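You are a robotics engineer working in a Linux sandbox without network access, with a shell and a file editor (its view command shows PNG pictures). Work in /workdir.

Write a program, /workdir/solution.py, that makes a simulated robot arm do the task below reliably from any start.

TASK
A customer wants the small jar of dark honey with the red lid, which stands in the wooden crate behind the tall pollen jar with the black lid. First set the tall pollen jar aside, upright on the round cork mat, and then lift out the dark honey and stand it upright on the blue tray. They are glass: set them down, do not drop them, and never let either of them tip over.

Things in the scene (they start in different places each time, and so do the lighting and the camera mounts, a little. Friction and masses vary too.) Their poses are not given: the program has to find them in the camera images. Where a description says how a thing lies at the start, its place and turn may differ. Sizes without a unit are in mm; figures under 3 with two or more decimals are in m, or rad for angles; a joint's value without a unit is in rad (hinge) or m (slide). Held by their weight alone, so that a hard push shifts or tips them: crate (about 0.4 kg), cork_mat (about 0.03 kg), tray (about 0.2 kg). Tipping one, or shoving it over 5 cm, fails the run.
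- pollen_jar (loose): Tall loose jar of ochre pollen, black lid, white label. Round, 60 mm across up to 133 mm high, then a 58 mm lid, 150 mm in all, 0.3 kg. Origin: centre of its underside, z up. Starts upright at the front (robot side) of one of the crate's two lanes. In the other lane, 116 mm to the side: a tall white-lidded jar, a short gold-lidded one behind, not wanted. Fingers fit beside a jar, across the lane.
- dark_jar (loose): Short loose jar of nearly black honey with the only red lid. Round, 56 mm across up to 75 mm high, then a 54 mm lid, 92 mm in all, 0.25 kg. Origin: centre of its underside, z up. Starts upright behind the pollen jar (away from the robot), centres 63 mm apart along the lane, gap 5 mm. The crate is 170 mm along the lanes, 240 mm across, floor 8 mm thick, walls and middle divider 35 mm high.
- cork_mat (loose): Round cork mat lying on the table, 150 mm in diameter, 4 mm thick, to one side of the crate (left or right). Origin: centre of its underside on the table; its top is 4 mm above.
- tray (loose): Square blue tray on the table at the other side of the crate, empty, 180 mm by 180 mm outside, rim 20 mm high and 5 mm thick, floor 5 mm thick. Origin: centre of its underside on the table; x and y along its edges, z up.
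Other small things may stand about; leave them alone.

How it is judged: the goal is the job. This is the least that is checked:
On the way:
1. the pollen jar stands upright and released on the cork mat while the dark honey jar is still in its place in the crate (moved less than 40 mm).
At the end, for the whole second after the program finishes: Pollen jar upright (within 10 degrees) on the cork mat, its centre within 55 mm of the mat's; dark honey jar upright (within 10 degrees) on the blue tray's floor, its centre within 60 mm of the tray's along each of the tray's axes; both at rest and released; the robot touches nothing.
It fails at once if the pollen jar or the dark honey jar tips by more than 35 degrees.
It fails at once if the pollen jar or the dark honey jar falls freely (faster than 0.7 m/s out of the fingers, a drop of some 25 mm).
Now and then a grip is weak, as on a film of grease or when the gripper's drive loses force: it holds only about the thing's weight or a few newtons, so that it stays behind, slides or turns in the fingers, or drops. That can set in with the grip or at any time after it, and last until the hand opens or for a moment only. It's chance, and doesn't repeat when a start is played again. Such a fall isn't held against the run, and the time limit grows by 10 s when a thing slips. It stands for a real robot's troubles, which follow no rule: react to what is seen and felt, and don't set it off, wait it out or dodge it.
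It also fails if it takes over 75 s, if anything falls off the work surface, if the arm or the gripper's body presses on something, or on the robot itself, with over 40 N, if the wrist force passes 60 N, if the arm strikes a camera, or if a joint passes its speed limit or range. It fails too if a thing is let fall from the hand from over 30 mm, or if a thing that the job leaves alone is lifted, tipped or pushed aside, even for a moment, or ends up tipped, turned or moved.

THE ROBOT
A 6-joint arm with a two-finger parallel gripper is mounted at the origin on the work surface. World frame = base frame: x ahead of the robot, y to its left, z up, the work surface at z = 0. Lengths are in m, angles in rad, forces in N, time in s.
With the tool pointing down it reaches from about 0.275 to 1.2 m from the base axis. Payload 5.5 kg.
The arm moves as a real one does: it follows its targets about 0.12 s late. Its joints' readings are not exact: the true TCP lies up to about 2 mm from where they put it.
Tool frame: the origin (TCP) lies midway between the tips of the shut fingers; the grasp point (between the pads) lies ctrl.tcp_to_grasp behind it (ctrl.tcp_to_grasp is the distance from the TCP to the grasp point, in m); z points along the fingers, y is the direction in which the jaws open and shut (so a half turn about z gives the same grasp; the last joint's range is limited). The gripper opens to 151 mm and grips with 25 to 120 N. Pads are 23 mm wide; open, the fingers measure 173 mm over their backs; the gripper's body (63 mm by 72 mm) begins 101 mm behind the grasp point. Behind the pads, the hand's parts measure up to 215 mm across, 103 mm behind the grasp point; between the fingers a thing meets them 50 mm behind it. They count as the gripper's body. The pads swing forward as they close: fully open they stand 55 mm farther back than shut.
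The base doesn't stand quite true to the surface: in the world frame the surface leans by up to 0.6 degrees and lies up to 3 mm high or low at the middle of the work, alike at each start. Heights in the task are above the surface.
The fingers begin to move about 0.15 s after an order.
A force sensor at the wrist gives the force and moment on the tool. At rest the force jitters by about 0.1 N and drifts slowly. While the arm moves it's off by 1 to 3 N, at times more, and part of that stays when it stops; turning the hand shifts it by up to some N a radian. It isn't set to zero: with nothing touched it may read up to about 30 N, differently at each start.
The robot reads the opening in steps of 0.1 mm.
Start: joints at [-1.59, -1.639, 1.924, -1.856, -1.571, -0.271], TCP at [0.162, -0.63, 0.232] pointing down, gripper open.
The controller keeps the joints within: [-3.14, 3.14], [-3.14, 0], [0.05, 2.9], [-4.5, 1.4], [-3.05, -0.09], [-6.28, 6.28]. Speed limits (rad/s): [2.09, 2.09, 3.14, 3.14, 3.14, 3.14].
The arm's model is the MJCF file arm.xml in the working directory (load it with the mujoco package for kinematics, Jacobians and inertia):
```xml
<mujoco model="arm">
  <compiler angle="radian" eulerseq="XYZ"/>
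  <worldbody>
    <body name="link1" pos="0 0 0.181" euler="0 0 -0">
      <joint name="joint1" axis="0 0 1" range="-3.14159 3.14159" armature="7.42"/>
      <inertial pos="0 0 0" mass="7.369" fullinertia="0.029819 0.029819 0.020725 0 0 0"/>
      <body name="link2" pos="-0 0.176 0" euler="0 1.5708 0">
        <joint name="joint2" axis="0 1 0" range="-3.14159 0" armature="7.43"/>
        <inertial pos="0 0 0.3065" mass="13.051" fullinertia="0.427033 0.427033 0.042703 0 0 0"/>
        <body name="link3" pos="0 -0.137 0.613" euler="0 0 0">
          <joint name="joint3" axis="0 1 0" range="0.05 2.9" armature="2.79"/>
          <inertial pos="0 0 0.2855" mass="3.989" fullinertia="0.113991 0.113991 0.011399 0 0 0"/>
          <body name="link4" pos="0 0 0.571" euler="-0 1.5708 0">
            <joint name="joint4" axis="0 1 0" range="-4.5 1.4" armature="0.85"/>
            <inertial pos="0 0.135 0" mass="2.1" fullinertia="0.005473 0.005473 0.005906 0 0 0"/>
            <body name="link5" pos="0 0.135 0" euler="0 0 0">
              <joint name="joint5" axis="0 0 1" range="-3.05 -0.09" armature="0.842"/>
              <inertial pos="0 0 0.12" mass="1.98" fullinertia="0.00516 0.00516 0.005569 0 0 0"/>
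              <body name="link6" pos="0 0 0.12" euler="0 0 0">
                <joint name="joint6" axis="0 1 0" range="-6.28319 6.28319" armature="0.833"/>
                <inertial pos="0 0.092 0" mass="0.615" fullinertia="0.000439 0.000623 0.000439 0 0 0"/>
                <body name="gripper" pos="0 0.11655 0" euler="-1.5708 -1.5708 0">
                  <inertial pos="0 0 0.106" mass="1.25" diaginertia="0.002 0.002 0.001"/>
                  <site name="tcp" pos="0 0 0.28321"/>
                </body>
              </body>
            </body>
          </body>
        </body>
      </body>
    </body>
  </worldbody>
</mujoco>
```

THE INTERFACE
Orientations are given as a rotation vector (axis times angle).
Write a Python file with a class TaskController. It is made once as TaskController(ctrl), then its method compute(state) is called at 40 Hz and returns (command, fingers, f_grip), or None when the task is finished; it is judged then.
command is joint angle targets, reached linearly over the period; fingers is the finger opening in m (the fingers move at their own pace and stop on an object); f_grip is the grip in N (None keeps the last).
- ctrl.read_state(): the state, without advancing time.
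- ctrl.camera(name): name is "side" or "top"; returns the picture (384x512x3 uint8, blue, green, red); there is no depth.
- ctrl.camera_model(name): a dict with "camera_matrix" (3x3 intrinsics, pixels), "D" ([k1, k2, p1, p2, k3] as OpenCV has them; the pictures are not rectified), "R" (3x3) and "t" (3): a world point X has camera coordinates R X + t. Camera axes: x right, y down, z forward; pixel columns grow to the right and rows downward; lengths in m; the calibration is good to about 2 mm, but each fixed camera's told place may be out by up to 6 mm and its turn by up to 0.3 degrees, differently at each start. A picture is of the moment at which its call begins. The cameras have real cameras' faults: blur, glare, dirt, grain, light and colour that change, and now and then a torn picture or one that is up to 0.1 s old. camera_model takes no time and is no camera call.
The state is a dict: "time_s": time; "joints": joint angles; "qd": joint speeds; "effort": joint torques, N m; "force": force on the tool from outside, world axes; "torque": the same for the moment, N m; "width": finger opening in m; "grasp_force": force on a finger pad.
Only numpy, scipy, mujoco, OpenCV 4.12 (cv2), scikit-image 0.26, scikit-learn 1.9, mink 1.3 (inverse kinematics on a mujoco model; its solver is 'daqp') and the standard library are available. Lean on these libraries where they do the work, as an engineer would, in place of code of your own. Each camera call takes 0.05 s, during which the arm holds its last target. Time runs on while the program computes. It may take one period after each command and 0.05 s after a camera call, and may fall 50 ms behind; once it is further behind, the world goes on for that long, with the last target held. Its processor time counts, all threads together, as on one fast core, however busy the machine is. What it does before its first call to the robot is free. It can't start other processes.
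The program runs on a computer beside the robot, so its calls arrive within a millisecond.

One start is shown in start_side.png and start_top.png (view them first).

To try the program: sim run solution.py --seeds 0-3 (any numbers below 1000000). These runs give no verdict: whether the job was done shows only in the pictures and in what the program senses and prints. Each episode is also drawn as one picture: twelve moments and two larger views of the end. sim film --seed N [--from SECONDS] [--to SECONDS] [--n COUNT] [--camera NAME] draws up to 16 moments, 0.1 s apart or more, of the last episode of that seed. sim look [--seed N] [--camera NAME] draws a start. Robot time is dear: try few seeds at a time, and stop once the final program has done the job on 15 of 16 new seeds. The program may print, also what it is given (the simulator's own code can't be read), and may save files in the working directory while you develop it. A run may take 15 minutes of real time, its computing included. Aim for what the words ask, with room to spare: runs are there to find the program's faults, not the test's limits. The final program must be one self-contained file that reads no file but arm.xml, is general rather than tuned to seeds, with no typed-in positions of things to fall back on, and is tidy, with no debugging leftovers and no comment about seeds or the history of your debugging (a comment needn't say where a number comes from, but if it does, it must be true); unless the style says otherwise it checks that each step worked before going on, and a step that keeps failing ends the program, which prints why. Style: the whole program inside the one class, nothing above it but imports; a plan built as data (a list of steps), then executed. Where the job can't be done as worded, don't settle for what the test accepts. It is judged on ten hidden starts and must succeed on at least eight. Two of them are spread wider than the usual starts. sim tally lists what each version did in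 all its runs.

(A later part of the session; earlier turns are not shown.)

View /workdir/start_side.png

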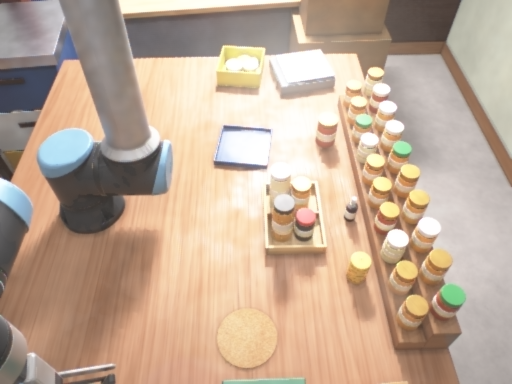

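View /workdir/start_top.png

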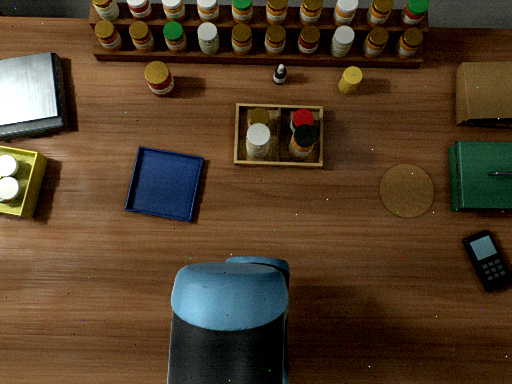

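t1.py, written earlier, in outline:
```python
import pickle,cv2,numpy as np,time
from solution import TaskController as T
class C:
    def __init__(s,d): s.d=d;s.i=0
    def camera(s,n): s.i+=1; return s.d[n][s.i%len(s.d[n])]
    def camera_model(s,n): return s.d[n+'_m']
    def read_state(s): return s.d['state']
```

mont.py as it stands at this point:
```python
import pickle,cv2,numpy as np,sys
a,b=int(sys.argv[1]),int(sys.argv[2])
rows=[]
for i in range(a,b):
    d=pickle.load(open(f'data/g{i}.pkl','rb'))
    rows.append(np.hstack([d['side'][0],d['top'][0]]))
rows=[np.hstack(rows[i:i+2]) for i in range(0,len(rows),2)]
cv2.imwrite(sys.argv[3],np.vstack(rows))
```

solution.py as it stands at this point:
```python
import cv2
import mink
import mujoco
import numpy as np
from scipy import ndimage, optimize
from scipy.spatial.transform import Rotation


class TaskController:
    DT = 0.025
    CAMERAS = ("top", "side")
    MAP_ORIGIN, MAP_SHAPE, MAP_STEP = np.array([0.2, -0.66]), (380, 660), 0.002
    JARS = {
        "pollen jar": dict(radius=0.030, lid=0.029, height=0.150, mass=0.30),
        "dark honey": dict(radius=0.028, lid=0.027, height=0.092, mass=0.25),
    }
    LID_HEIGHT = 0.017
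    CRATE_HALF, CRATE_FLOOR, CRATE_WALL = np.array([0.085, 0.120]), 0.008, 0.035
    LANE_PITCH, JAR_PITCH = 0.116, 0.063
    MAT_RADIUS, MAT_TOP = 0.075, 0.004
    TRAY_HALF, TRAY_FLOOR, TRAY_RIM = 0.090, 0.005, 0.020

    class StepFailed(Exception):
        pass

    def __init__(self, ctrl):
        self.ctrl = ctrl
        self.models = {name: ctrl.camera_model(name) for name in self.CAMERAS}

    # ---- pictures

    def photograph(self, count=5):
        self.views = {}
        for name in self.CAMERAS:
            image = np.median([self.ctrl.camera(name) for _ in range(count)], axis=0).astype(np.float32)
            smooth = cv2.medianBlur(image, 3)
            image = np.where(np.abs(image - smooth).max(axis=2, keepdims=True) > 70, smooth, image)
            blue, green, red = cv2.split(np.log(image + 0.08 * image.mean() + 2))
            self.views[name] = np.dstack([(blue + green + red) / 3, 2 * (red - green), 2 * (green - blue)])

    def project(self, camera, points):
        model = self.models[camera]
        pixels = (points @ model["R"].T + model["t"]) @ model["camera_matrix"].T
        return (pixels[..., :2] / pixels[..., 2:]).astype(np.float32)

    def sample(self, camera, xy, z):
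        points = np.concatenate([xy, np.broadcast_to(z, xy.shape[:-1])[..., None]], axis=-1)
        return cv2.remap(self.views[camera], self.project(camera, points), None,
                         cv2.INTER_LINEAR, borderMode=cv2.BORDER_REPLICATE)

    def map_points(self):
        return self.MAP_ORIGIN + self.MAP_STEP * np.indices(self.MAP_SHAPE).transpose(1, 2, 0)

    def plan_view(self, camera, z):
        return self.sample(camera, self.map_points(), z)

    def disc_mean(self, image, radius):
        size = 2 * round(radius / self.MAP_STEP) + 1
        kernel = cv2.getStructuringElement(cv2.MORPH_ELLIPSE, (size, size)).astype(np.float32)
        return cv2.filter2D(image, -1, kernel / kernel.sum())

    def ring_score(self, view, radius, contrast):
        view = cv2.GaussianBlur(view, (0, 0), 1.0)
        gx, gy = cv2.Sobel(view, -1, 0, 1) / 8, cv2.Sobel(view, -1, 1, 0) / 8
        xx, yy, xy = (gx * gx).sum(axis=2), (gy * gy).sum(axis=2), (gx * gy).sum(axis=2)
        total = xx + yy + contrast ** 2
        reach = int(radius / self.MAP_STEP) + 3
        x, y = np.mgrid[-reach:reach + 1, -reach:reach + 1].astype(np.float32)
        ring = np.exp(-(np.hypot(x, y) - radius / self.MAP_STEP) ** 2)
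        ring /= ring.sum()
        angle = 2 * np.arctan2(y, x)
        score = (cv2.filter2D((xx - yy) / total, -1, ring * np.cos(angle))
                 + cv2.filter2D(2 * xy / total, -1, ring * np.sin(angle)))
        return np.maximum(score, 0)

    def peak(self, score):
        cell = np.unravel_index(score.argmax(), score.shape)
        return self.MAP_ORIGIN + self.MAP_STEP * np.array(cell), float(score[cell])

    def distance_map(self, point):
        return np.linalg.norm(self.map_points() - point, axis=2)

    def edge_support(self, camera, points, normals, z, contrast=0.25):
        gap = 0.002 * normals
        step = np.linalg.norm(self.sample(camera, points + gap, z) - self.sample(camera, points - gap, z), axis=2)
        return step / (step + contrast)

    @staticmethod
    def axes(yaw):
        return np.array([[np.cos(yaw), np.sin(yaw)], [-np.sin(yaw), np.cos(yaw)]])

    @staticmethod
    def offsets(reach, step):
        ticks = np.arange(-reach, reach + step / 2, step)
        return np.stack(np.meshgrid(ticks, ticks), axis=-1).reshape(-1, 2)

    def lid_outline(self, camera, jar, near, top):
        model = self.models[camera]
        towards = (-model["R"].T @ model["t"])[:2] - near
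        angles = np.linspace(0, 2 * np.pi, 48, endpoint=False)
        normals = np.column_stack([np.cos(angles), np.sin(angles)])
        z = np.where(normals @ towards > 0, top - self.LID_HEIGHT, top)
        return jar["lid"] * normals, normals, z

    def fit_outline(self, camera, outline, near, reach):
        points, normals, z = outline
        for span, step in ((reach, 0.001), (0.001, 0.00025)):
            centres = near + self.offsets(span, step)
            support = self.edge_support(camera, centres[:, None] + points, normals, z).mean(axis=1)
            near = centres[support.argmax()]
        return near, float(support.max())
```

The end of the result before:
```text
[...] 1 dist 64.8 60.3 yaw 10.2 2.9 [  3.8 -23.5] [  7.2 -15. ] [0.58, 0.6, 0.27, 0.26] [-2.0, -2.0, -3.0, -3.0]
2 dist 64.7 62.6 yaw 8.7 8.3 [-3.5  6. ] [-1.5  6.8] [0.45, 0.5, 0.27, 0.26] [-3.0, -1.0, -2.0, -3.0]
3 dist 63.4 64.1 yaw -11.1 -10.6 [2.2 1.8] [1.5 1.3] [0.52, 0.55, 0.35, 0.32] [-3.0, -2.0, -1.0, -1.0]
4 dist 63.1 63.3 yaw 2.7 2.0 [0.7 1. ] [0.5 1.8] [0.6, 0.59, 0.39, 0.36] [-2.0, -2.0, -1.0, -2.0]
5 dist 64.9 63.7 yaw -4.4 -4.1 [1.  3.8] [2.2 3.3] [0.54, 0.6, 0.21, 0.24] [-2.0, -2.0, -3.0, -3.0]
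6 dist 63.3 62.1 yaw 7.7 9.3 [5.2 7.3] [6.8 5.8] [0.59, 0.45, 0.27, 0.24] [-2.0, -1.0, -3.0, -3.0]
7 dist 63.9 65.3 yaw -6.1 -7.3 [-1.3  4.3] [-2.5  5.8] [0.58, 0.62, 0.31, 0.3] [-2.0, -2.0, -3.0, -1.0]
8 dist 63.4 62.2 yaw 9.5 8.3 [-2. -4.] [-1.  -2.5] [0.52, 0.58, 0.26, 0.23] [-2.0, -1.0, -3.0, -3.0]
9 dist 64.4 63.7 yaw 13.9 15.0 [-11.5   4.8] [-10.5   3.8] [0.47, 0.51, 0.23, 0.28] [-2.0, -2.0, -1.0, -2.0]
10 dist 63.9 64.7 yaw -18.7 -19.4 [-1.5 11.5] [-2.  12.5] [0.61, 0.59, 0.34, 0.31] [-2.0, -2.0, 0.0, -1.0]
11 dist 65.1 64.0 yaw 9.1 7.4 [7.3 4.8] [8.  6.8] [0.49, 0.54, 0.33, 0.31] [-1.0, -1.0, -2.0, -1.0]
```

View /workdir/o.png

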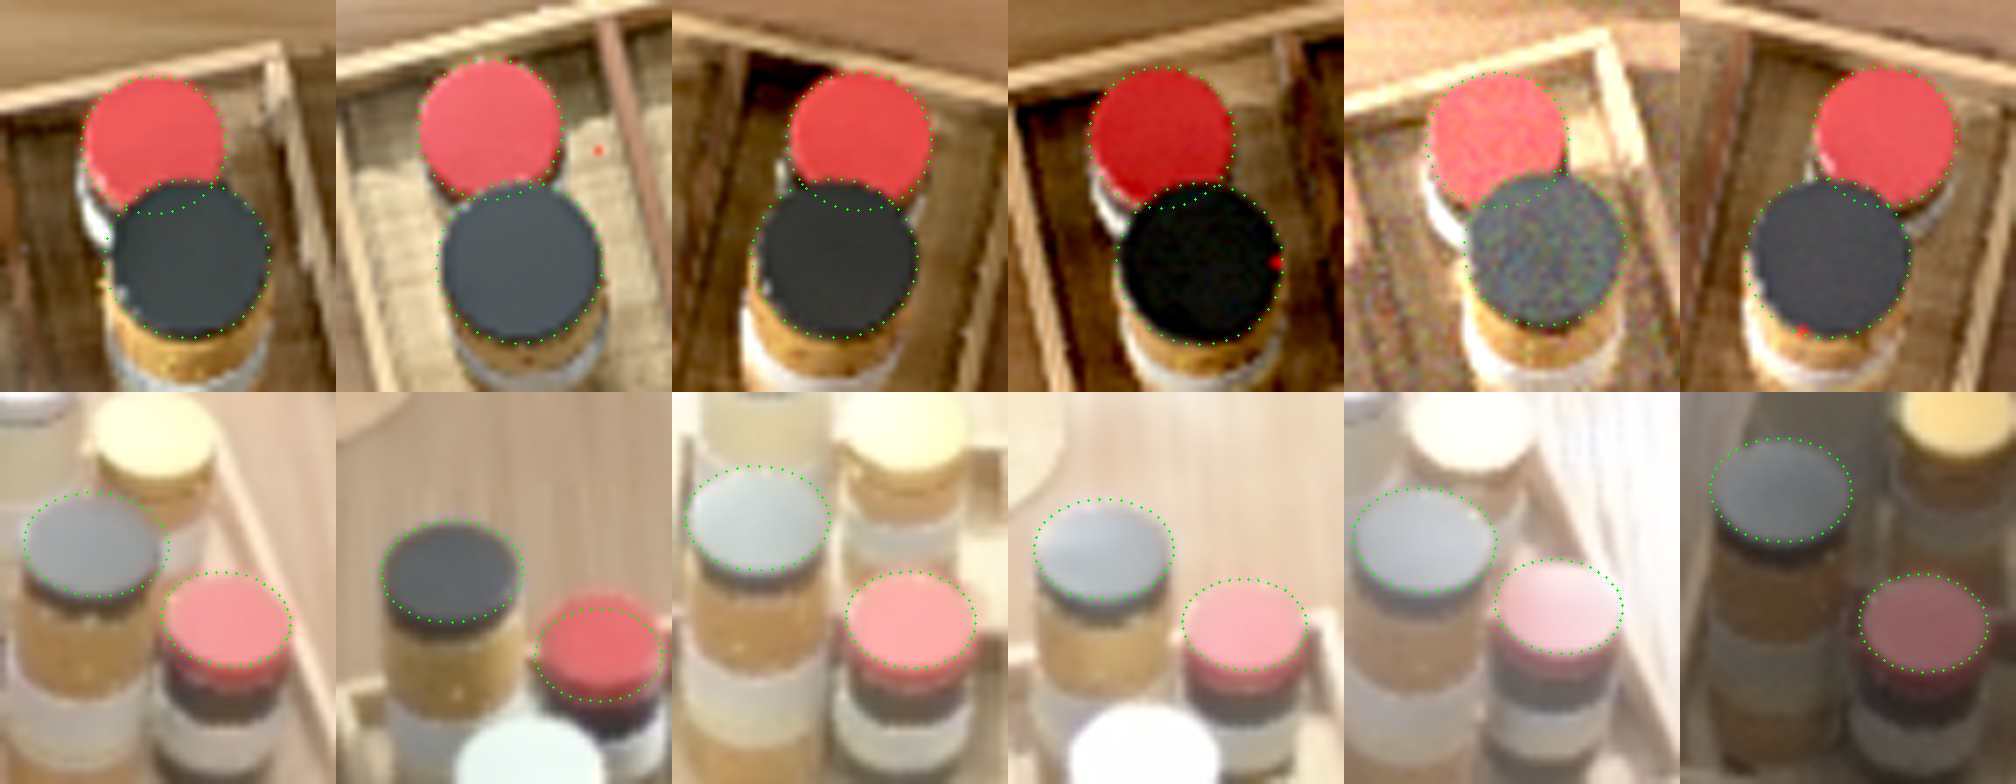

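```bash
cd /workdir; python - <<'E'
s=open('solution.py').read()
s=s[:s.index('    def lid_outline')]
s=s.replace('''        self.ctrl = ctrl
        self.models = {name: ctrl.camera_model(name) for name in self.CAMERAS}
''','''        self.ctrl = ctrl
        self.arm = mink.Configuration(mujoco.MjModel.from_xml_path("arm.xml"))
        self.probe = mink.Configuration(self.arm.model)
        self.task = mink.FrameTask("tcp", "site", position_cost=1.0, orientation_cost=1.0)
        self.models = {name: ctrl.camera_model(name) for name in self.CAMERAS}
        self.state = ctrl.read_state()
        self.arm.update(self.state["joints"])
        self.target = self.hand_pose()
        self.opening = self.state["width"]
        self.program = self.run()

    def compute(self, state):
        self.state = state
        if next(self.program, None) is None:
            return None
        return self.solve_joints(), self.opening, 40.0
''')
s+='''
    def fit(self, score, near, reach):
        for span, step in ((reach, 0.002), (0.002, 0.0005)):
            centres = near + self.offsets(span, step)
            scores = score(centres[:, None])
            near = centres[scores.argmax()]
        return near, float(scores.max())

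    def lid_support(self, camera, jar, centres, floor):
        angles = np.linspace(0, 2 * np.pi, 48, endpoint=False)
        rays = np.column_stack([np.cos(angles), np.sin(angles)])
        face, z = jar["lid"] - 0.002, floor + jar["height"]
        colour = self.sample(camera, centres + 0.5 * face * rays[::4], z).mean(axis=1, keepdims=True)
        inner, outer = (np.linalg.norm(self.sample(camera, centres + radius * rays, z) - colour, axis=2)
                        for radius in (face - 0.002, face + 0.002))
        return ((outer - inner) / (outer + inner + 0.2)).mean(axis=1)

    def fit_rectangle(self, half, z, near, reach, yaws):
        along = np.linspace(-0.9, 0.9, 20)[:, None]
        sides = np.array([[1, 0], [0, 1], [-1, 0], [0, -1]])
        points = np.vstack([(side + along * side[::-1]) * half for side in sides])
        normals = np.repeat(sides, len(along), axis=0)
        fits = []
        for yaw in yaws:
            axes = self.axes(yaw)
            centre, support = self.fit(
                lambda c: self.edge_support("top", c + points @ axes, normals @ axes, z).mean(axis=1), near, reach)
            fits.append((support, centre, yaw))
        return max(fits, key=lambda fit: fit[0])

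    def survey(self):
        self.photograph()
        P, D = self.JARS.values()
        fl = self.CRATE_FLOOR
        R = self.plan_view("top", fl + D["height"])
        r, _ = self.peak(self.disc_mean(R[..., 1] - np.maximum(R[..., 2], 0), .022) * self.ring_score(R, .026, .05))
        B = self.plan_view("top", fl + P["height"])
        b, _ = self.peak(self.ring_score(B, .028, .05) * (abs(self.distance_map(r) - .063) < .012))
        r, rs = self.fit(lambda c: self.lid_support("top", D, c, fl), r, .006)
        b, bs = self.fit(lambda c: self.lid_support("top", P, c, fl), b, .006)
        sh, ss = self.fit(lambda c: self.lid_support("side", P, b + c, fl) + self.lid_support("side", D, r + c, fl), np.zeros(2), .024)
        self.shift = sh * [.5, .3]
        yaw = np.arctan2(*(r - b)[::-1])
        cs, self.crate, self.yaw = max((self.fit_rectangle(self.CRATE_HALF, .035, (r + b) / 2 + k * .058 * self.axes(yaw)[1], .012, yaw + np.radians(np.arange(-4, 4.1))) for k in (-1, 1)), key=lambda f: f[0])
        away = self.distance_map(self.crate) > .17
        V = {c: self.plan_view(c, .004) for c in self.CAMERAS}
        ms = (self.ring_score(V["top"], .075, .02) + ndimage.maximum_filter(self.ring_score(V["side"], .075, .02), 13)) * away
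        self.mat, m1 = self.peak(ms)
        m2 = self.peak(ms * (self.distance_map(self.mat) > .04))[1]
        bl = []
        for v in V.values():
            x = -v[..., 1] - v[..., 2]
            bl.append(self.disc_mean(np.clip(x - np.median(x), 0, 1.5), .09))
        bl = bl[0] * bl[1] * away
        t, t1 = self.peak(bl)
        t2 = self.peak(bl * (self.distance_map(t) > .15))[1]
        ts, self.tray, self.tray_yaw = self.fit_rectangle(np.array([.09, .09]), .02, t, .024, np.radians(np.arange(-45, 45, 3)))
        print("pollen", b.round(4), "dark", r.round(4), "sh", sh.round(4), "%.2f %.2f %.2f crate %.2f" % (bs, rs, ss, cs), self.crate.round(3), round(self.yaw, 3), "mat", self.mat.round(3), "%.2f %.2f" % (m1, m2), "tray", self.tray.round(3), (t - self.tray).round(3), "%.2f %.2f %.2f" % (t1, t2, ts))
        self.pos = {"pollen jar": b + self.shift, "dark honey": r + self.shift}
        self.crate = self.crate + self.shift

    def hand_pose(self):
        self.probe.update(self.state["joints"])
        tcp = self.probe.get_transform_frame_to_world("tcp", "site")
        turn = tcp.rotation().as_matrix()
        return np.append(tcp.translation(), np.arctan2(turn[1, 0], turn[0, 0]))

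    def solve_joints(self):
        turn = mink.SO3.from_z_radians(self.target[3]) @ mink.SO3.from_x_radians(np.pi)
        self.task.set_target(mink.SE3.from_rotation_and_translation(turn, self.target[:3]))
        for _ in range(2):
            self.arm.integrate_inplace(mink.solve_ik(self.arm, [self.task], 1.0, "daqp", damping=1e-6), 1.0)
        return self.arm.q.copy()

    def wait(self, seconds):
        for _ in range(round(seconds / self.DT)):
            yield True

    def move(self, poses, speed, guard=lambda: False, ease=0.3):
        poses = np.vstack([self.target, poses])
        lengths = np.linalg.norm(np.diff(poses, axis=0) * [1, 1, 1, 0.25], axis=1)
        knots = np.append(0, np.cumsum(lengths)) / speed
        times = np.arange(-ease, knots[-1] + ease + self.DT, self.DT)
        path = np.column_stack([np.interp(times, knots, axis) for axis in poses.T])
        for _ in range(2):
            path = ndimage.uniform_filter1d(path, 2 * int(ease / self.DT / 2) + 1, axis=0, mode="nearest")
        for self.target in path:
            yield True
            if guard():
                self.target = self.hand_pose()
                return True
        return False

    def run(self):
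        self.survey()
        print(self.target)
        yaw = self.yaw + np.pi * np.round((self.target[3] + np.pi / 2 - self.yaw) / np.pi)
        A = self.axes(self.yaw)
        for name, goal, top in (("pollen jar", self.mat, .004), ("dark honey", self.tray, .005)):
            jar, p = self.JARS[name], self.pos[name]
            h = jar["height"] - .036 - .018
            self.opening = .1
            self.phase = "go"
            yield from self.move([[*self.target[:2], .24, self.target[3]], [*p, .24, yaw]], .35)
            self.phase = "down"
            yield from self.move([[*p, h + .008, yaw]], .12)
            yield from self.wait(.5)
            self.phase = "close"
            self.opening = 0.03
            yield from self.wait(1.5)
            self.phase = "lift"
            yield from self.move([[*p, h + .018, yaw]], .04)
            yield from self.wait(.5)
            yield from self.move([[*p, h + .048, yaw]], .06)
            yield from self.wait(.5)
            self.phase = "carry"
            l, g = A @ (p - self.crate), A @ (goal - self.crate)
            via = []
            if l[1] * g[1] < 0:
                via = [self.crate + np.array(v) @ A for v in ([-.13, l[1]], [-.13, np.sign(g[1]) * .14])]
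            yield from self.move([[*v, h + .048, yaw] for v in via + [goal]], .1)
            yield from self.wait(.5)
            self.phase = "lower"
            yield from self.move([[*goal, h + top + .01, yaw]], .06)
            yield from self.wait(.4)
            f0 = self.state["force"][2]
            self.phase = "touch"
            yield from self.move([[*goal, h + top - .01, yaw]], .008, lambda: self.state["force"][2] - f0 > 4)
            print("touch", self.target[2] - h - top, goal)
            yield from self.wait(.5)
            self.phase = "open"
            self.opening = .1
            yield from self.wait(1)
            self.phase = "up"
            yield from self.move([[*goal, .24, yaw]], .15)
'''
open('solution.py','w').write(s)
E
cat > t4.py <<'E'
from t1 import *
import glob
for i in range(len(glob.glob('data/g*'))):
    s=T(C(pickle.load(open(f'data/g{i}.pkl','rb'))));t=time.process_time();np.set_printoptions(precision=4);s.survey()
print(time.process_time()-t,s.target)
E
python t4.py
cat > mkdev.sh <<'E'
(sed 's/^class TaskController:/class Base:/' solution.py; cat ${1:-log_tail.py}) > dev.py
E
cat > log_tail.py <<'E'


import pickle, os
class TaskController(Base):
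    phase=''
    def __init__(s,ctrl):
        s.log=[]; s.shots=[]
        super().__init__(ctrl)
    def compute(s,st):
        r=super().compute(st)
        s.log.append(dict(st,phase=s.phase,target=s.target.copy(),pose=s.hand_pose(),opening=s.opening))
        if r is None:
            os.makedirs('logs',exist_ok=True);n=len(os.listdir('logs'))
            pickle.dump(s.log,open('logs/l%d.pkl'%n,'wb'));print('log',n)
        return r
E
```

```text
pollen [0.5885 0.002 ] dark [0.6535 0.013 ] sh [-0.008  -0.0015] 0.69 0.62 0.61 crate 0.73 [0.613 0.066] 0.168 mat [ 0.482 -0.29 ] 1.43 0.83 tray [ 0.514 -0.636] [-0.012  0.01 ] 1.58 1.36 0.51
pollen [0.4565 0.061 ] dark [0.52   0.0725] sh [ 0.004 -0.017] 0.72 0.62 0.56 crate 0.74 [0.505 0.014] 0.197 mat [0.376 0.38 ] 1.66 0.81 tray [ 0.41  -0.312] [ 0.004 -0.01 ] 2.24 1.51 0.89
pollen [0.5355 0.021 ] dark [0.601 0.03 ] sh [-0.0025  0.006 ] 0.50 0.55 0.57 crate 0.84 [ 0.574 -0.028] 0.171 mat [0.486 0.324] 1.22 0.84 tray [ 0.532 -0.332] [ 0.004 -0.001] 2.23 1.57 0.89
pollen [0.5535 0.0265] dark [0.6175 0.0145] sh [0.0015 0.002 ] 0.69 0.62 0.68 crate 0.75 [0.6   0.077] -0.22 mat [0.522 0.43 ] 1.49 0.97 tray [ 0.466 -0.266] [0.005 0.002] 2.25 1.70 0.89
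pollen [ 0.4975 -0.054 ] dark [ 0.5625 -0.0505] sh [0.    0.001] 0.70 0.71 0.72 crate 0.79 [0.531 0.006] 0.036 mat [ 0.47  -0.336] 1.25 0.86 tray [0.398 0.353] [0.001 0.009] 1.77 1.29 0.90
pollen [0.567  0.0255] dark [0.633 0.02 ] sh [0.    0.004] 0.72 0.63 0.54 crate 0.71 [ 0.599 -0.035] -0.118 mat [ 0.516 -0.422] 1.77 0.89 tray [0.452 0.302] [0.005 0.012] 1.71 0.41 0.84
pollen [0.453  0.0755] dark [0.5175 0.083 ] sh [0.0055 0.005 ] 0.48 0.68 0.57 crate 0.75 [0.497 0.024] 0.133 mat [0.336 0.402] 1.31 0.75 tray [ 0.401 -0.276] [0.005 0.003] 2.22 1.68 0.91
pollen [ 0.541  -0.0165] dark [ 0.606  -0.0235] sh [-0.003  0.004] 0.75 0.64 0.62 crate 0.71 [0.578 0.038] -0.142 mat [0.436 0.35 ] 1.21 0.88 tray [ 0.475 -0.338] [ 0.002 -0.002] 2.23 1.44 0.88
pollen [0.5025 0.039 ] dark [0.5645 0.049 ] sh [-0.0015 -0.0055] 0.61 0.62 0.55 crate 0.87 [ 0.545 -0.013] 0.142 mat [0.416 0.28 ] 1.45 0.95 tray [ 0.417 -0.4  ] [-0.001 -0.007] 2.24 1.15 0.93
pollen [0.5845 0.011 ] dark [0.649 0.026] sh [-0.011   0.0035] 0.55 0.50 0.49 crate 0.71 [0.599 0.075] 0.228 mat [ 0.438 -0.296] 1.45 0.75 tray [0.452 0.398] [-0.006  0.014] 2.13 1.09 0.85
pollen [0.509 0.007] dark [ 0.571  -0.0135] sh [-0.002  0.012] 0.70 0.73 0.61 crate 0.60 [0.559 0.054] -0.25 mat [ 0.412 -0.282] 1.67 0.80 tray [0.485 0.398] [-0.001  0.014] 1.84 1.55 0.87
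pollen [0.4775 0.045 ] dark [0.5425 0.054 ] sh [0.0085 0.006 ] 0.54 0.50 0.65 crate 0.64 [0.504 0.108] 0.155 mat [ 0.354 -0.232] 1.01 0.83 tray [0.346 0.44 ] [0.003 0.009] 2.16 1.26 0.75
0.5627011489999996 [ 0.1619 -0.6295  0.232  -1.319 ]
```

```bash
cd /workdir; sh mkdev.sh; sim run dev.py --seeds 1-3; python -c "import matplotlib; print(matplotlib.__version__)"
```

```text
seed 1: stopped at 15.64 s: the force at the wrist passed 60 N (15.64 s, 0.42 s of it while the program computed)
  peaks (forces smoothed over 0.04 s; joint_speed as a share of its limit): {'wrist_N': 60.74, 'joint_speed': 0.39}
  printed:
    pollen [0.456 0.061] dark [0.52   0.0725] sh [ 0.0045 -0.017 ] 0.72 0.61 0.56 crate 0.73 [0.505 0.014] 0.195 mat [0.374 0.38 ] 1.66 0.81 tray [ 0.41  -0.312] [ 0.004 -0.01 ] 2.24 1.50 0.89
    [ 0.16194034 -0.62952052  0.23200846 -1.31899781]
seed 2: ran (44.25 s, 0.42 s of it while the program computed)
  peaks (forces smoothed over 0.04 s; joint_speed as a share of its limit): {'wrist_N': 7.87, 'joint_speed': 0.34}
  printed:
    pollen [0.5355 0.022 ] dark [0.6015 0.0305] sh [-0.003   0.0055] 0.52 0.57 0.56 crate 0.83 [ 0.579 -0.027] 0.163 mat [0.486 0.324] 1.20 0.84 tray [ 0.532 -0.331] [ 0.004 -0.001] 2.23 1.56 0.90
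    [ 0.16194235 -0.62951605  0.23200582 -1.31899524]
    touch 0.0014428407573049869 [0.486 0.324]
    touch -0.001218823527209002 [ 0.532 -0.331]
    log 0
seed 3: ran (44.33 s, 0.45 s of it while the program computed)
  peaks (forces smoothed over 0.04 s; joint_speed as a share of its limit): {'wrist_N': 9.97, 'joint_speed': 0.34}
  printed:
    pollen [ 0.4975 -0.0535] dark [ 0.5625 -0.0505] sh [0.     0.0005] 0.72 0.71 0.72 crate 0.79 [0.531 0.006] 0.029 mat [ 0.466 -0.338] 1.24 0.88 tray [0.398 0.353] [0.001 0.009] 1.76 1.28 0.90
    [ 0.16194401 -0.6295197   0.23200957 -1.31899355]
    touch -0.000795736262380508 [ 0.466 -0.338]
    touch 0.0017641595041374735 [0.3975 0.353 ]
    log 1
seed 1 drawn, picture: /workdir/pics/film_15_1.png
seed 2 drawn, picture: /workdir/pics/film_15_2.png
seed 3 drawn, picture: /workdir/pics/film_15_3.png
3 run
Traceback (most recent call last):
  File "<string>", line 1, in <module>
    import matplotlib; print(matplotlib.__version__)
    ^^^^^^^^^^^^^^^^^
ModuleNotFoundError: No module named 'matplotlib'
```

View /workdir/pics/film_15_1.png

View /workdir/pics/film_15_2.png

```bash
cd /workdir; cat > plot.py <<'E'
import pickle,sys,numpy as np,cv2
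L=pickle.load(open(f'logs/l{sys.argv[1]}.pkl','rb'))
if len(sys.argv)>2: L=[l for l in L if float(sys.argv[2])<=l['time_s']<=float(sys.argv[3])]
t=np.array([l['time_s'] for l in L]);g=lambda k:np.array([l[k] for l in L]).reshape(len(L),-1)
F=g('force');F=F-F[0];M=g('torque');M=M-M[0]
rows=[('Fz',F[:,2:]),('Fxy',F[:,:2]),('M',M),('width',np.c_[g('width')]*1e3),('grasp',g('grasp_force')),('z',np.c_[g('pose')[:,2],g('target')[:,2]]*1e3),('xy',g('pose')[:,:2])]
W,H=1900,170;out=[]
for n,Y in rows:
    im=np.full((H,W,3),255,np.uint8);lo,hi=Y.min(),Y.max()+1e-9
    X=60+(t-t[0])/(t[-1]-t[0])*(W-70)
    for i in range(1,len(L)):
        if L[i]['phase']!=L[i-1]['phase']:
            cv2.line(im,(int(X[i]),0),(int(X[i]),H),(200,200,200));
            if n=='Fz':cv2.putText(im,'%s'%L[i]['phase'][:8],(int(X[i]),12),0,.4,0)
            if n=='xy':cv2.putText(im,'%.1f'%t[i],(int(X[i]),12),0,.4,0)
    for v in np.linspace(lo,hi,5):
        y=int(H-8-(v-lo)/(hi-lo)*(H-20));cv2.line(im,(60,y),(W,y),(230,230,230));cv2.putText(im,'%.3g'%v,(0,y+4),0,.4,0)
    for y,c in zip(Y.T,[(0,0,220),(0,150,0),(220,0,0)]): cv2.polylines(im,[np.c_[X,H-8-(y-lo)/(hi-lo)*(H-20)].astype(np.int32)],False,c)
    cv2.putText(im,n,(62,30),0,.6,0);out.append(im)
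cv2.imwrite('p.png',np.vstack(out))
E
python plot.py 0; sim film --seed 1 --from 8 --to 15.6 --n 16
```

View /workdir/p.png

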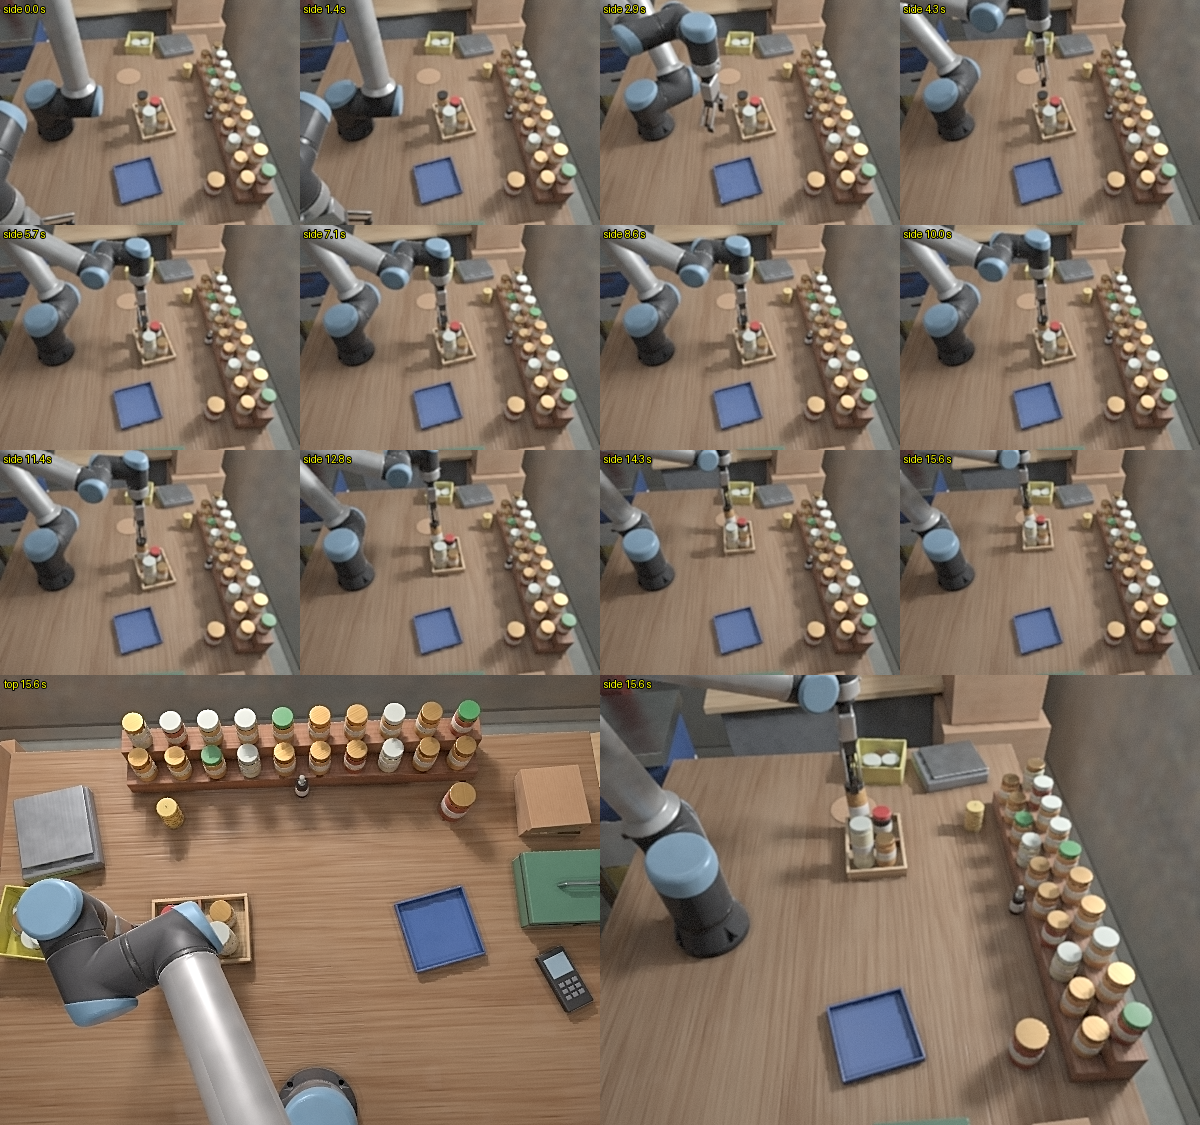

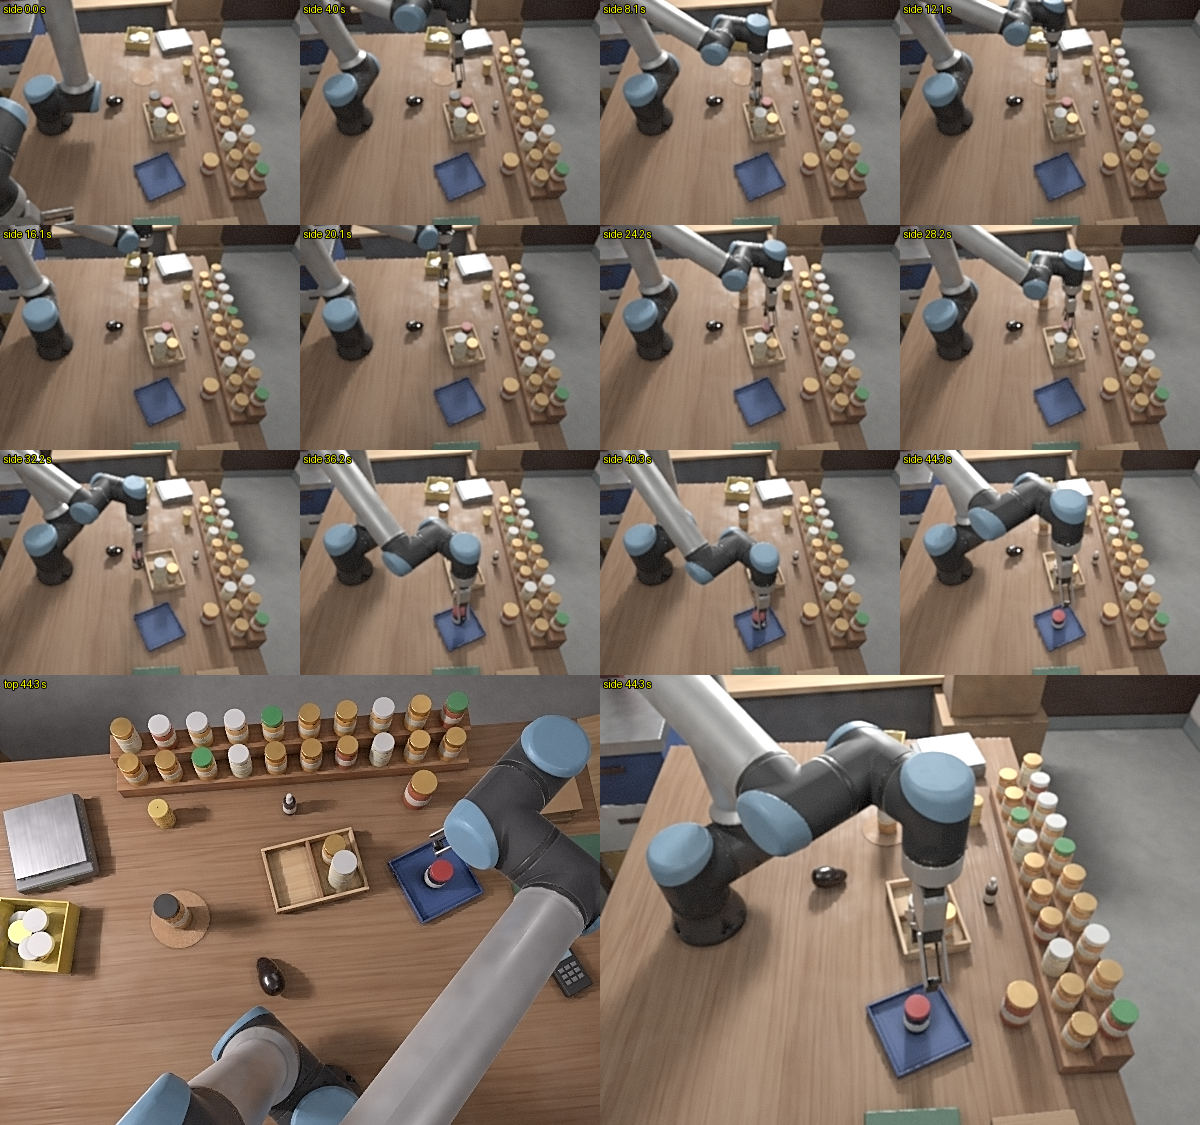

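```text
picture: /workdir/pics/part_0_1.png
```

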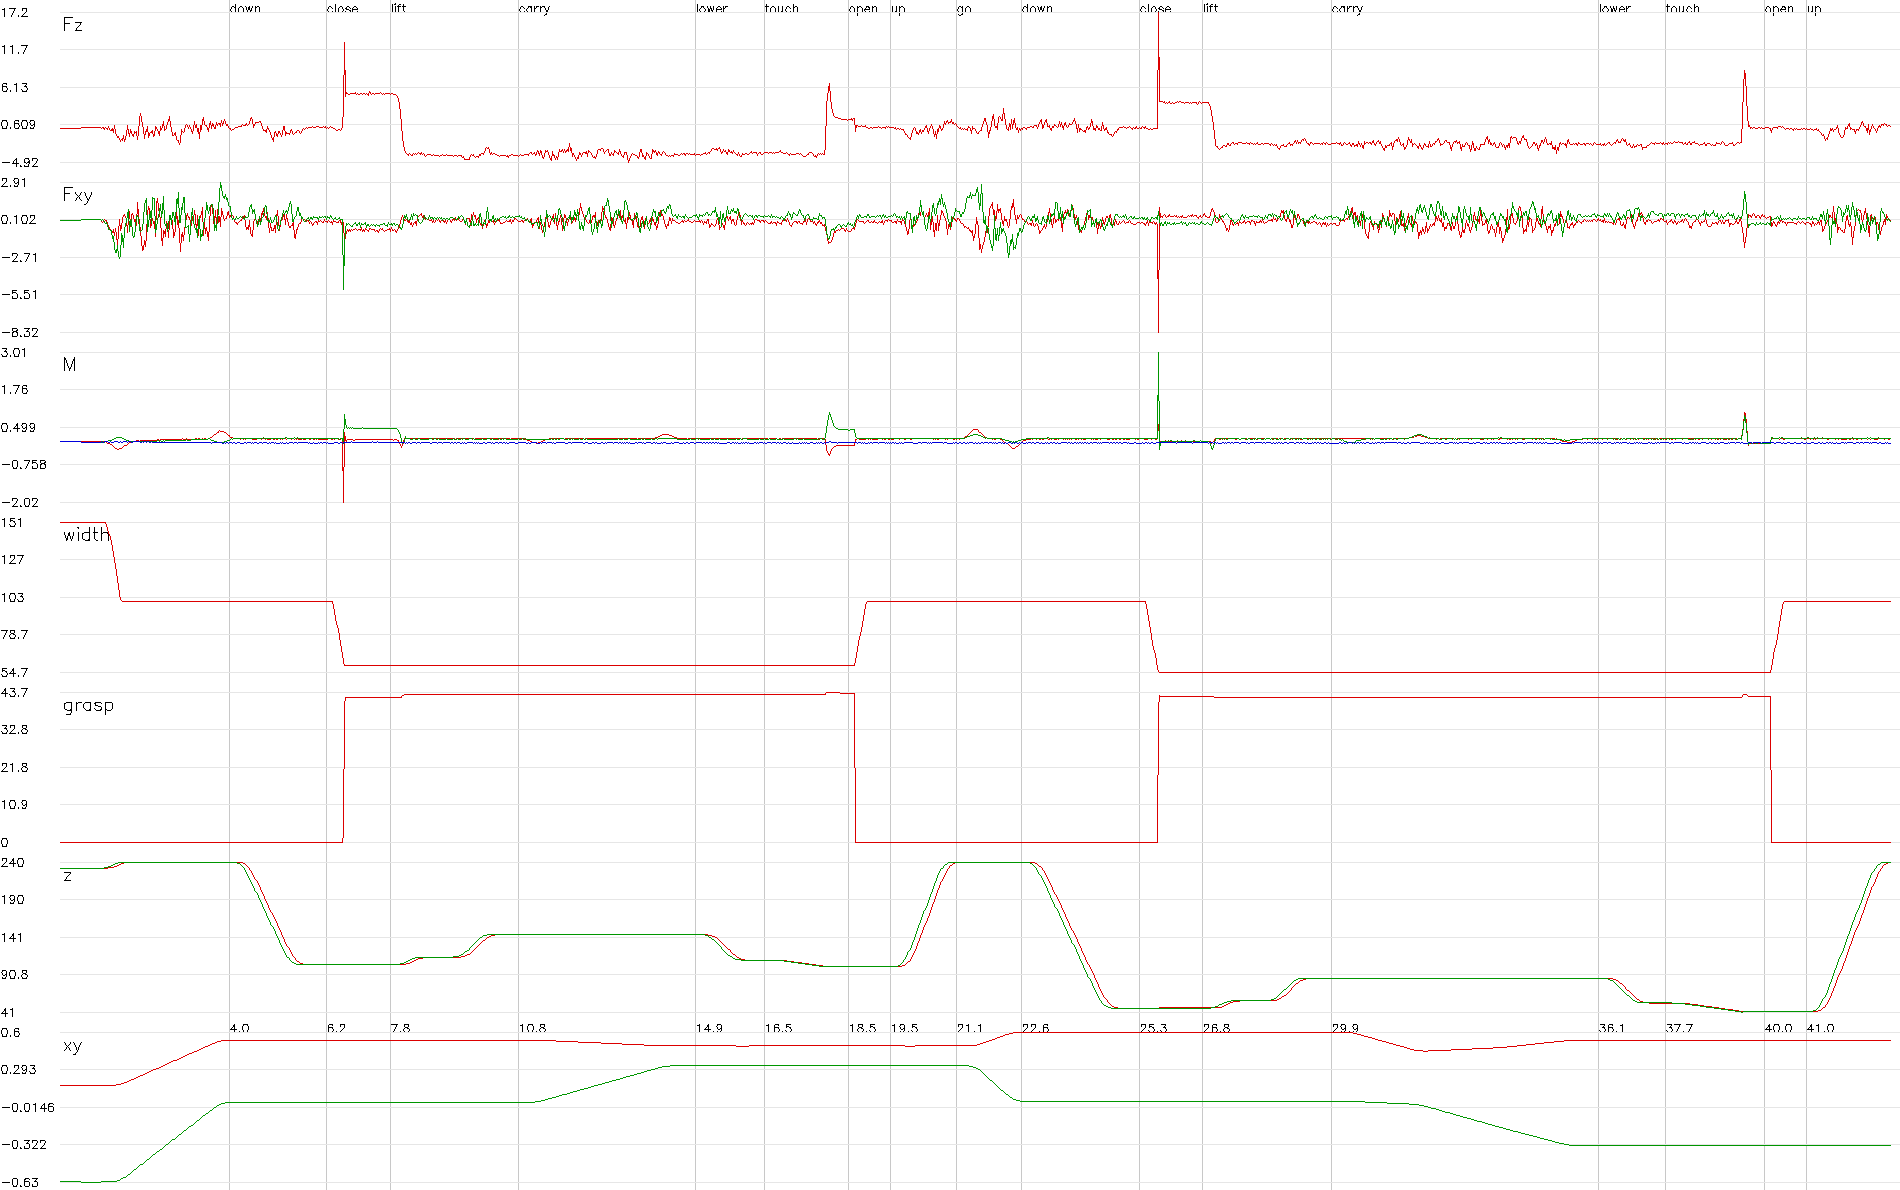

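View /workdir/pics/part_0_1.png

```bash
cd /workdir; python plot.py 0 5.5 19.5; python - <<'E'
import pickle,numpy as np
np.set_printoptions(precision=3,suppress=True,linewidth=200)
for n in (0,1):
  L=pickle.load(open(f'logs/l{n}.pkl','rb'))
  for i in range(10,len(L)):
    if L[i]['phase']!=L[i-1]['phase']:
        W=L[i-8:i];print(n,L[i-1]['phase'],np.mean([l['force'] for l in W],0),np.std([l['force'] for l in W],0),np.mean([l['torque'] for l in W],0),np.std([l['torque'] for l in W],0),L[i]['width'],round(L[i]['grasp_force'],2),(L[i-1]['pose']-L[i-1]['target'])*1e3)
  print(sorted(set(round(l['width'],5) for l in L if l['phase'] in('lift','carry','lower'))))
L=pickle.load(open(f'logs/l0.pkl','rb'))
for l in L:
    if 6.3<l['time_s']<6.8: print(round(l['time_s'],3),l['width'],l['grasp_force'],l['force'],l['torque'])
E
```

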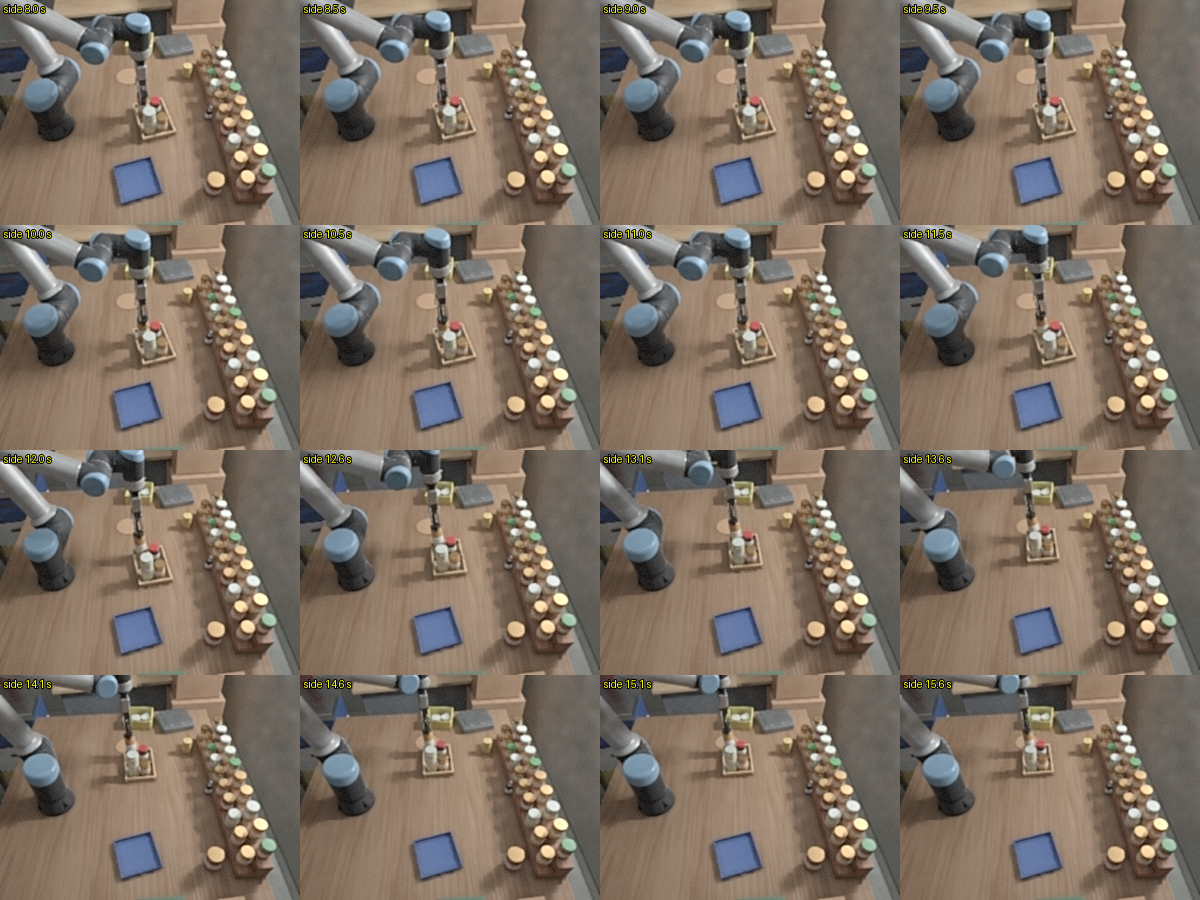

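```text
0 go [ 0.13  -0.009 -7.   ] [0.406 0.52  0.383] [ 0.335 -0.114 -0.004] [0.048 0.029 0.007] 0.09996 0.0 [-0.996 -1.705  0.035 -3.892]
0 down [-0.277 -1.666 -7.447] [0.114 0.065 0.067] [ 0.127  0.002 -0.007] [0.004 0.007 0.006] 0.09996 0.0 [-0.002 -0.001 -0.002 -0.002]
0 close [-0.879 -2.196 -2.569] [0.068 0.099 0.062] [0.108 0.341 0.014] [0.007 0.005 0.003] 0.05865 42.16 [ 0.348 -0.131  0.379 -0.013]
0 lift [ -0.17   -1.638 -11.662] [0.103 0.059 0.051] [ 0.138 -0.026 -0.005] [0.006 0.004 0.007] 0.05865 43.0 [-0.322  0.098 -0.354 -0.002]
0 carry [ -0.242  -1.652 -11.452] [0.075 0.065 0.084] [ 0.141 -0.027 -0.006] [0.008 0.005 0.004] 0.05865 43.01 [-0.322 -0.093 -0.358  0.001]
0 lower [ -0.197  -1.596 -11.334] [0.062 0.053 0.132] [ 0.14  -0.029 -0.005] [0.005 0.008 0.007] 0.05865 43.01 [-0.334 -0.097 -0.345  0.004]
0 touch [-0.866 -2.289 -6.324] [0.081 0.064 0.1  ] [-0.088  0.293  0.008] [0.006 0.004 0.004] 0.05865 43.4 [ 0.    -0.032  0.035 -0.01 ]
0 open [-0.231 -1.604 -7.52 ] [0.098 0.063 0.054] [ 0.13   0.002 -0.006] [0.004 0.008 0.004] 0.09996 0.0 [0.002 0.002 0.003 0.008]
0 up [-0.311 -1.765 -6.824] [0.295 0.407 0.169] [ 0.132 -0.001 -0.011] [0.005 0.005 0.005] 0.09996 0.0 [ 0.171  0.056 -0.857  0.007]
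0 go [ 0.25  -3.306 -7.461] [0.471 0.612 0.619] [-0.119 -0.097 -0.006] [0.06  0.022 0.005] 0.09996 0.0 [-0.784  2.057 -0.056 -0.478]
0 down [-0.398 -1.694 -7.61 ] [0.075 0.06  0.094] [ 0.132 -0.003 -0.009] [0.004 0.005 0.004] 0.09996 0.0 [-0.005  0.002 -0.004 -0.003]
0 close [ 0.115 -2.13  -3.901] [0.081 0.063 0.094] [ 0.055 -0.089  0.002] [0.006 0.006 0.006] 0.054672 42.4 [ 0.397 -0.119  0.341 -0.024]
0 lift [-0.455 -1.685 -9.937] [0.095 0.072 0.108] [ 0.141 -0.021 -0.008] [0.006 0.006 0.004] 0.054672 42.21 [-0.203  0.056 -0.196  0.004]
0 carry [-0.195 -1.545 -9.998] [0.065 0.09  0.104] [ 0.135 -0.017 -0.005] [0.005 0.005 0.004] 0.054672 42.22 [-0.138  0.155 -0.2   -0.005]
0 lower [-0.168 -1.49  -9.882] [0.079 0.101 0.084] [ 0.13  -0.017 -0.004] [0.004 0.006 0.004] 0.054672 42.22 [-0.142  0.159 -0.195 -0.002]
0 touch [ 0.124 -2.163 -7.622] [0.092 0.065 0.081] [-0.025 -0.16  -0.002] [0.004 0.007 0.004] 0.054672 42.38 [ 0.08  -0.079  0.075  0.001]
0 open [-0.347 -1.767 -7.787] [0.073 0.053 0.069] [ 0.133 -0.001 -0.01 ] [0.005 0.007 0.004] 0.09996 0.0 [-0.005  0.001 -0.002 -0.002]
[0.05467, 0.05865]
1 go [2.588 1.216 0.335] [0.362 0.73  0.198] [ 0.193 -0.14   0.004] [0.046 0.033 0.004] 0.09996 0.0 [-0.86  -1.418  0.044 -3.357]
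1 down [ 2.341 -0.007  0.11 ] [0.111 0.084 0.063] [-0.    -0.036  0.003] [0.007 0.006 0.006] 0.09996 0.0 [ 0.003 -0.003  0.006  0.   ]
1 close [2.305 0.598 4.7  ] [0.109 0.048 0.109] [ 0.12  -0.027 -0.   ] [0.006 0.005 0.005] 0.05865 43.25 [ 0.358 -0.151  0.375  0.02 ]
1 lift [ 2.162 -0.054 -3.307] [0.075 0.078 0.091] [ 0.003 -0.034  0.002] [0.005 0.007 0.004] 0.05865 42.93 [-0.272  0.137 -0.312  0.001]
1 carry [ 2.205  0.107 -3.389] [0.077 0.132 0.043] [ 0.002 -0.032  0.006] [0.004 0.003 0.005] 0.05865 42.94 [-0.184  0.255 -0.334 -0.004]
1 lower [ 2.455 -0.009 -3.232] [0.11  0.073 0.051] [-0.002 -0.034  0.002] [0.005 0.003 0.006] 0.05865 42.94 [-0.189  0.256 -0.311 -0.006]
1 touch [2.144 0.794 0.724] [0.055 0.075 0.111] [0.254 0.051 0.003] [0.009 0.007 0.004] 0.05865 43.28 [-0.012  0.053 -0.014  0.016]
1 open [2.342 0.136 0.166] [0.084 0.083 0.075] [ 0.001 -0.033  0.001] [0.008 0.003 0.003] 0.09996 0.0 [-0.001  0.002 -0.003  0.002]
1 up [ 2.208 -0.247  0.746] [0.406 0.339 0.243] [ 0.001 -0.031  0.001] [0.006 0.008 0.008] 0.09996 0.0 [ 0.101 -0.133 -0.726  0.005]
1 go [1.881 1.832 0.434] [0.299 0.574 0.256] [ 0.247 -0.109  0.007] [0.058 0.022 0.006] 0.09996 0.0 [-0.699 -2.025  0.008  0.496]
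1 down [2.211 0.039 0.104] [0.099 0.061 0.082] [ 0.003 -0.031  0.004] [0.005 0.005 0.008] 0.09996 0.0 [ 0.005 -0.001  0.005  0.003]
1 close [2.53  0.017 4.425] [0.071 0.086 0.097] [ 0.141 -0.168  0.014] [0.004 0.007 0.005] 0.054672 42.29 [ 0.428 -0.144  0.369  0.011]
1 lift [ 2.25   0.04  -1.993] [0.104 0.079 0.105] [ 0.002 -0.039  0.003] [0.004 0.004 0.005] 0.054672 42.17 [-0.172  0.073 -0.17  -0.003]
1 carry [ 2.171 -0.073 -1.848] [0.075 0.084 0.056] [ 0.003 -0.043  0.001] [0.009 0.005 0.004] 0.054672 42.17 [-0.171 -0.071 -0.17  -0.003]
1 lower [ 2.191 -0.03  -1.904] [0.101 0.052 0.102] [ 0.004 -0.039  0.001] [0.007 0.012 0.006] 0.054672 42.17 [-0.175 -0.075 -0.16  -0.01 ]
1 touch [2.655 0.311 0.373] [0.065 0.092 0.086] [ 0.156 -0.244 -0.008] [0.004 0.009 0.003] 0.054672 42.44 [ 0.084  0.051  0.058 -0.005]
1 open [ 2.225 -0.044  0.463] [0.064 0.063 0.1  ] [ 0.001 -0.038  0.01 ] [0.005 0.007 0.008] 0.09996 0.0 [-0.001 -0.    -0.003 -0.001]
[0.05467, 0.05865]
6.325 0.09996 0.0 [-0.263 -1.73  -7.471] [ 0.132 -0.007 -0.008]
6.35 0.09996 0.0 [-0.358 -1.56  -7.392] [ 0.133 -0.003 -0.009]
6.375 0.09996 0.0 [-0.285 -1.622 -7.514] [ 0.124  0.008 -0.021]
6.4 0.09996 0.0 [-0.477 -1.788 -7.471] [ 0.118  0.005 -0.008]
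6.425 0.09741 0.0 [-0.214 -1.835 -7.75 ] [ 0.131 -0.017 -0.011]
6.45 0.093636 0.0 [-0.284 -1.733 -7.668] [ 0.123 -0.017 -0.002]
6.475 0.089658 0.0 [-0.246 -1.671 -7.778] [ 0.133 -0.019 -0.004]
6.5 0.08568 0.0 [-0.359 -1.807 -7.949] [ 0.13  -0.002 -0.003]
6.525 0.081702 0.0 [-0.298 -1.775 -7.77 ] [ 0.126 -0.02  -0.009]
6.55 0.077724 0.0 [-0.165 -1.672 -7.805] [ 0.12  -0.022 -0.01 ]
6.575 0.073746 0.0 [-0.219 -1.839 -7.908] [ 0.125  0.007 -0.002]
6.6 0.069666 0.0 [-0.462 -1.801 -7.756] [ 0.133 -0.007 -0.005]
6.625 0.065688 0.0 [-0.193 -1.81  -7.557] [ 0.12  -0.001 -0.011]
6.65 0.06171 2.4630624800920486 [-0.331 -7.067 -4.657] [-1.982 -0.161  0.022]
6.675 0.058752 40.14513909816742 [-1.855 -3.616  4.992] [0.358 0.786 0.017]
6.7 0.05865 42.06901239347644 [-1.288 -2.53  -2.978] [0.113 0.527 0.025]
6.725 0.05865 42.13624352312763 [-1.144 -2.129 -2.371] [0.057 0.409 0.013]
6.75 0.05865 42.15464704626356 [-0.843 -2.177 -2.489] [0.112 0.34  0.025]
6.775 0.05865 42.15655971711385 [-0.978 -2.167 -2.613] [0.109 0.351 0.014]
```

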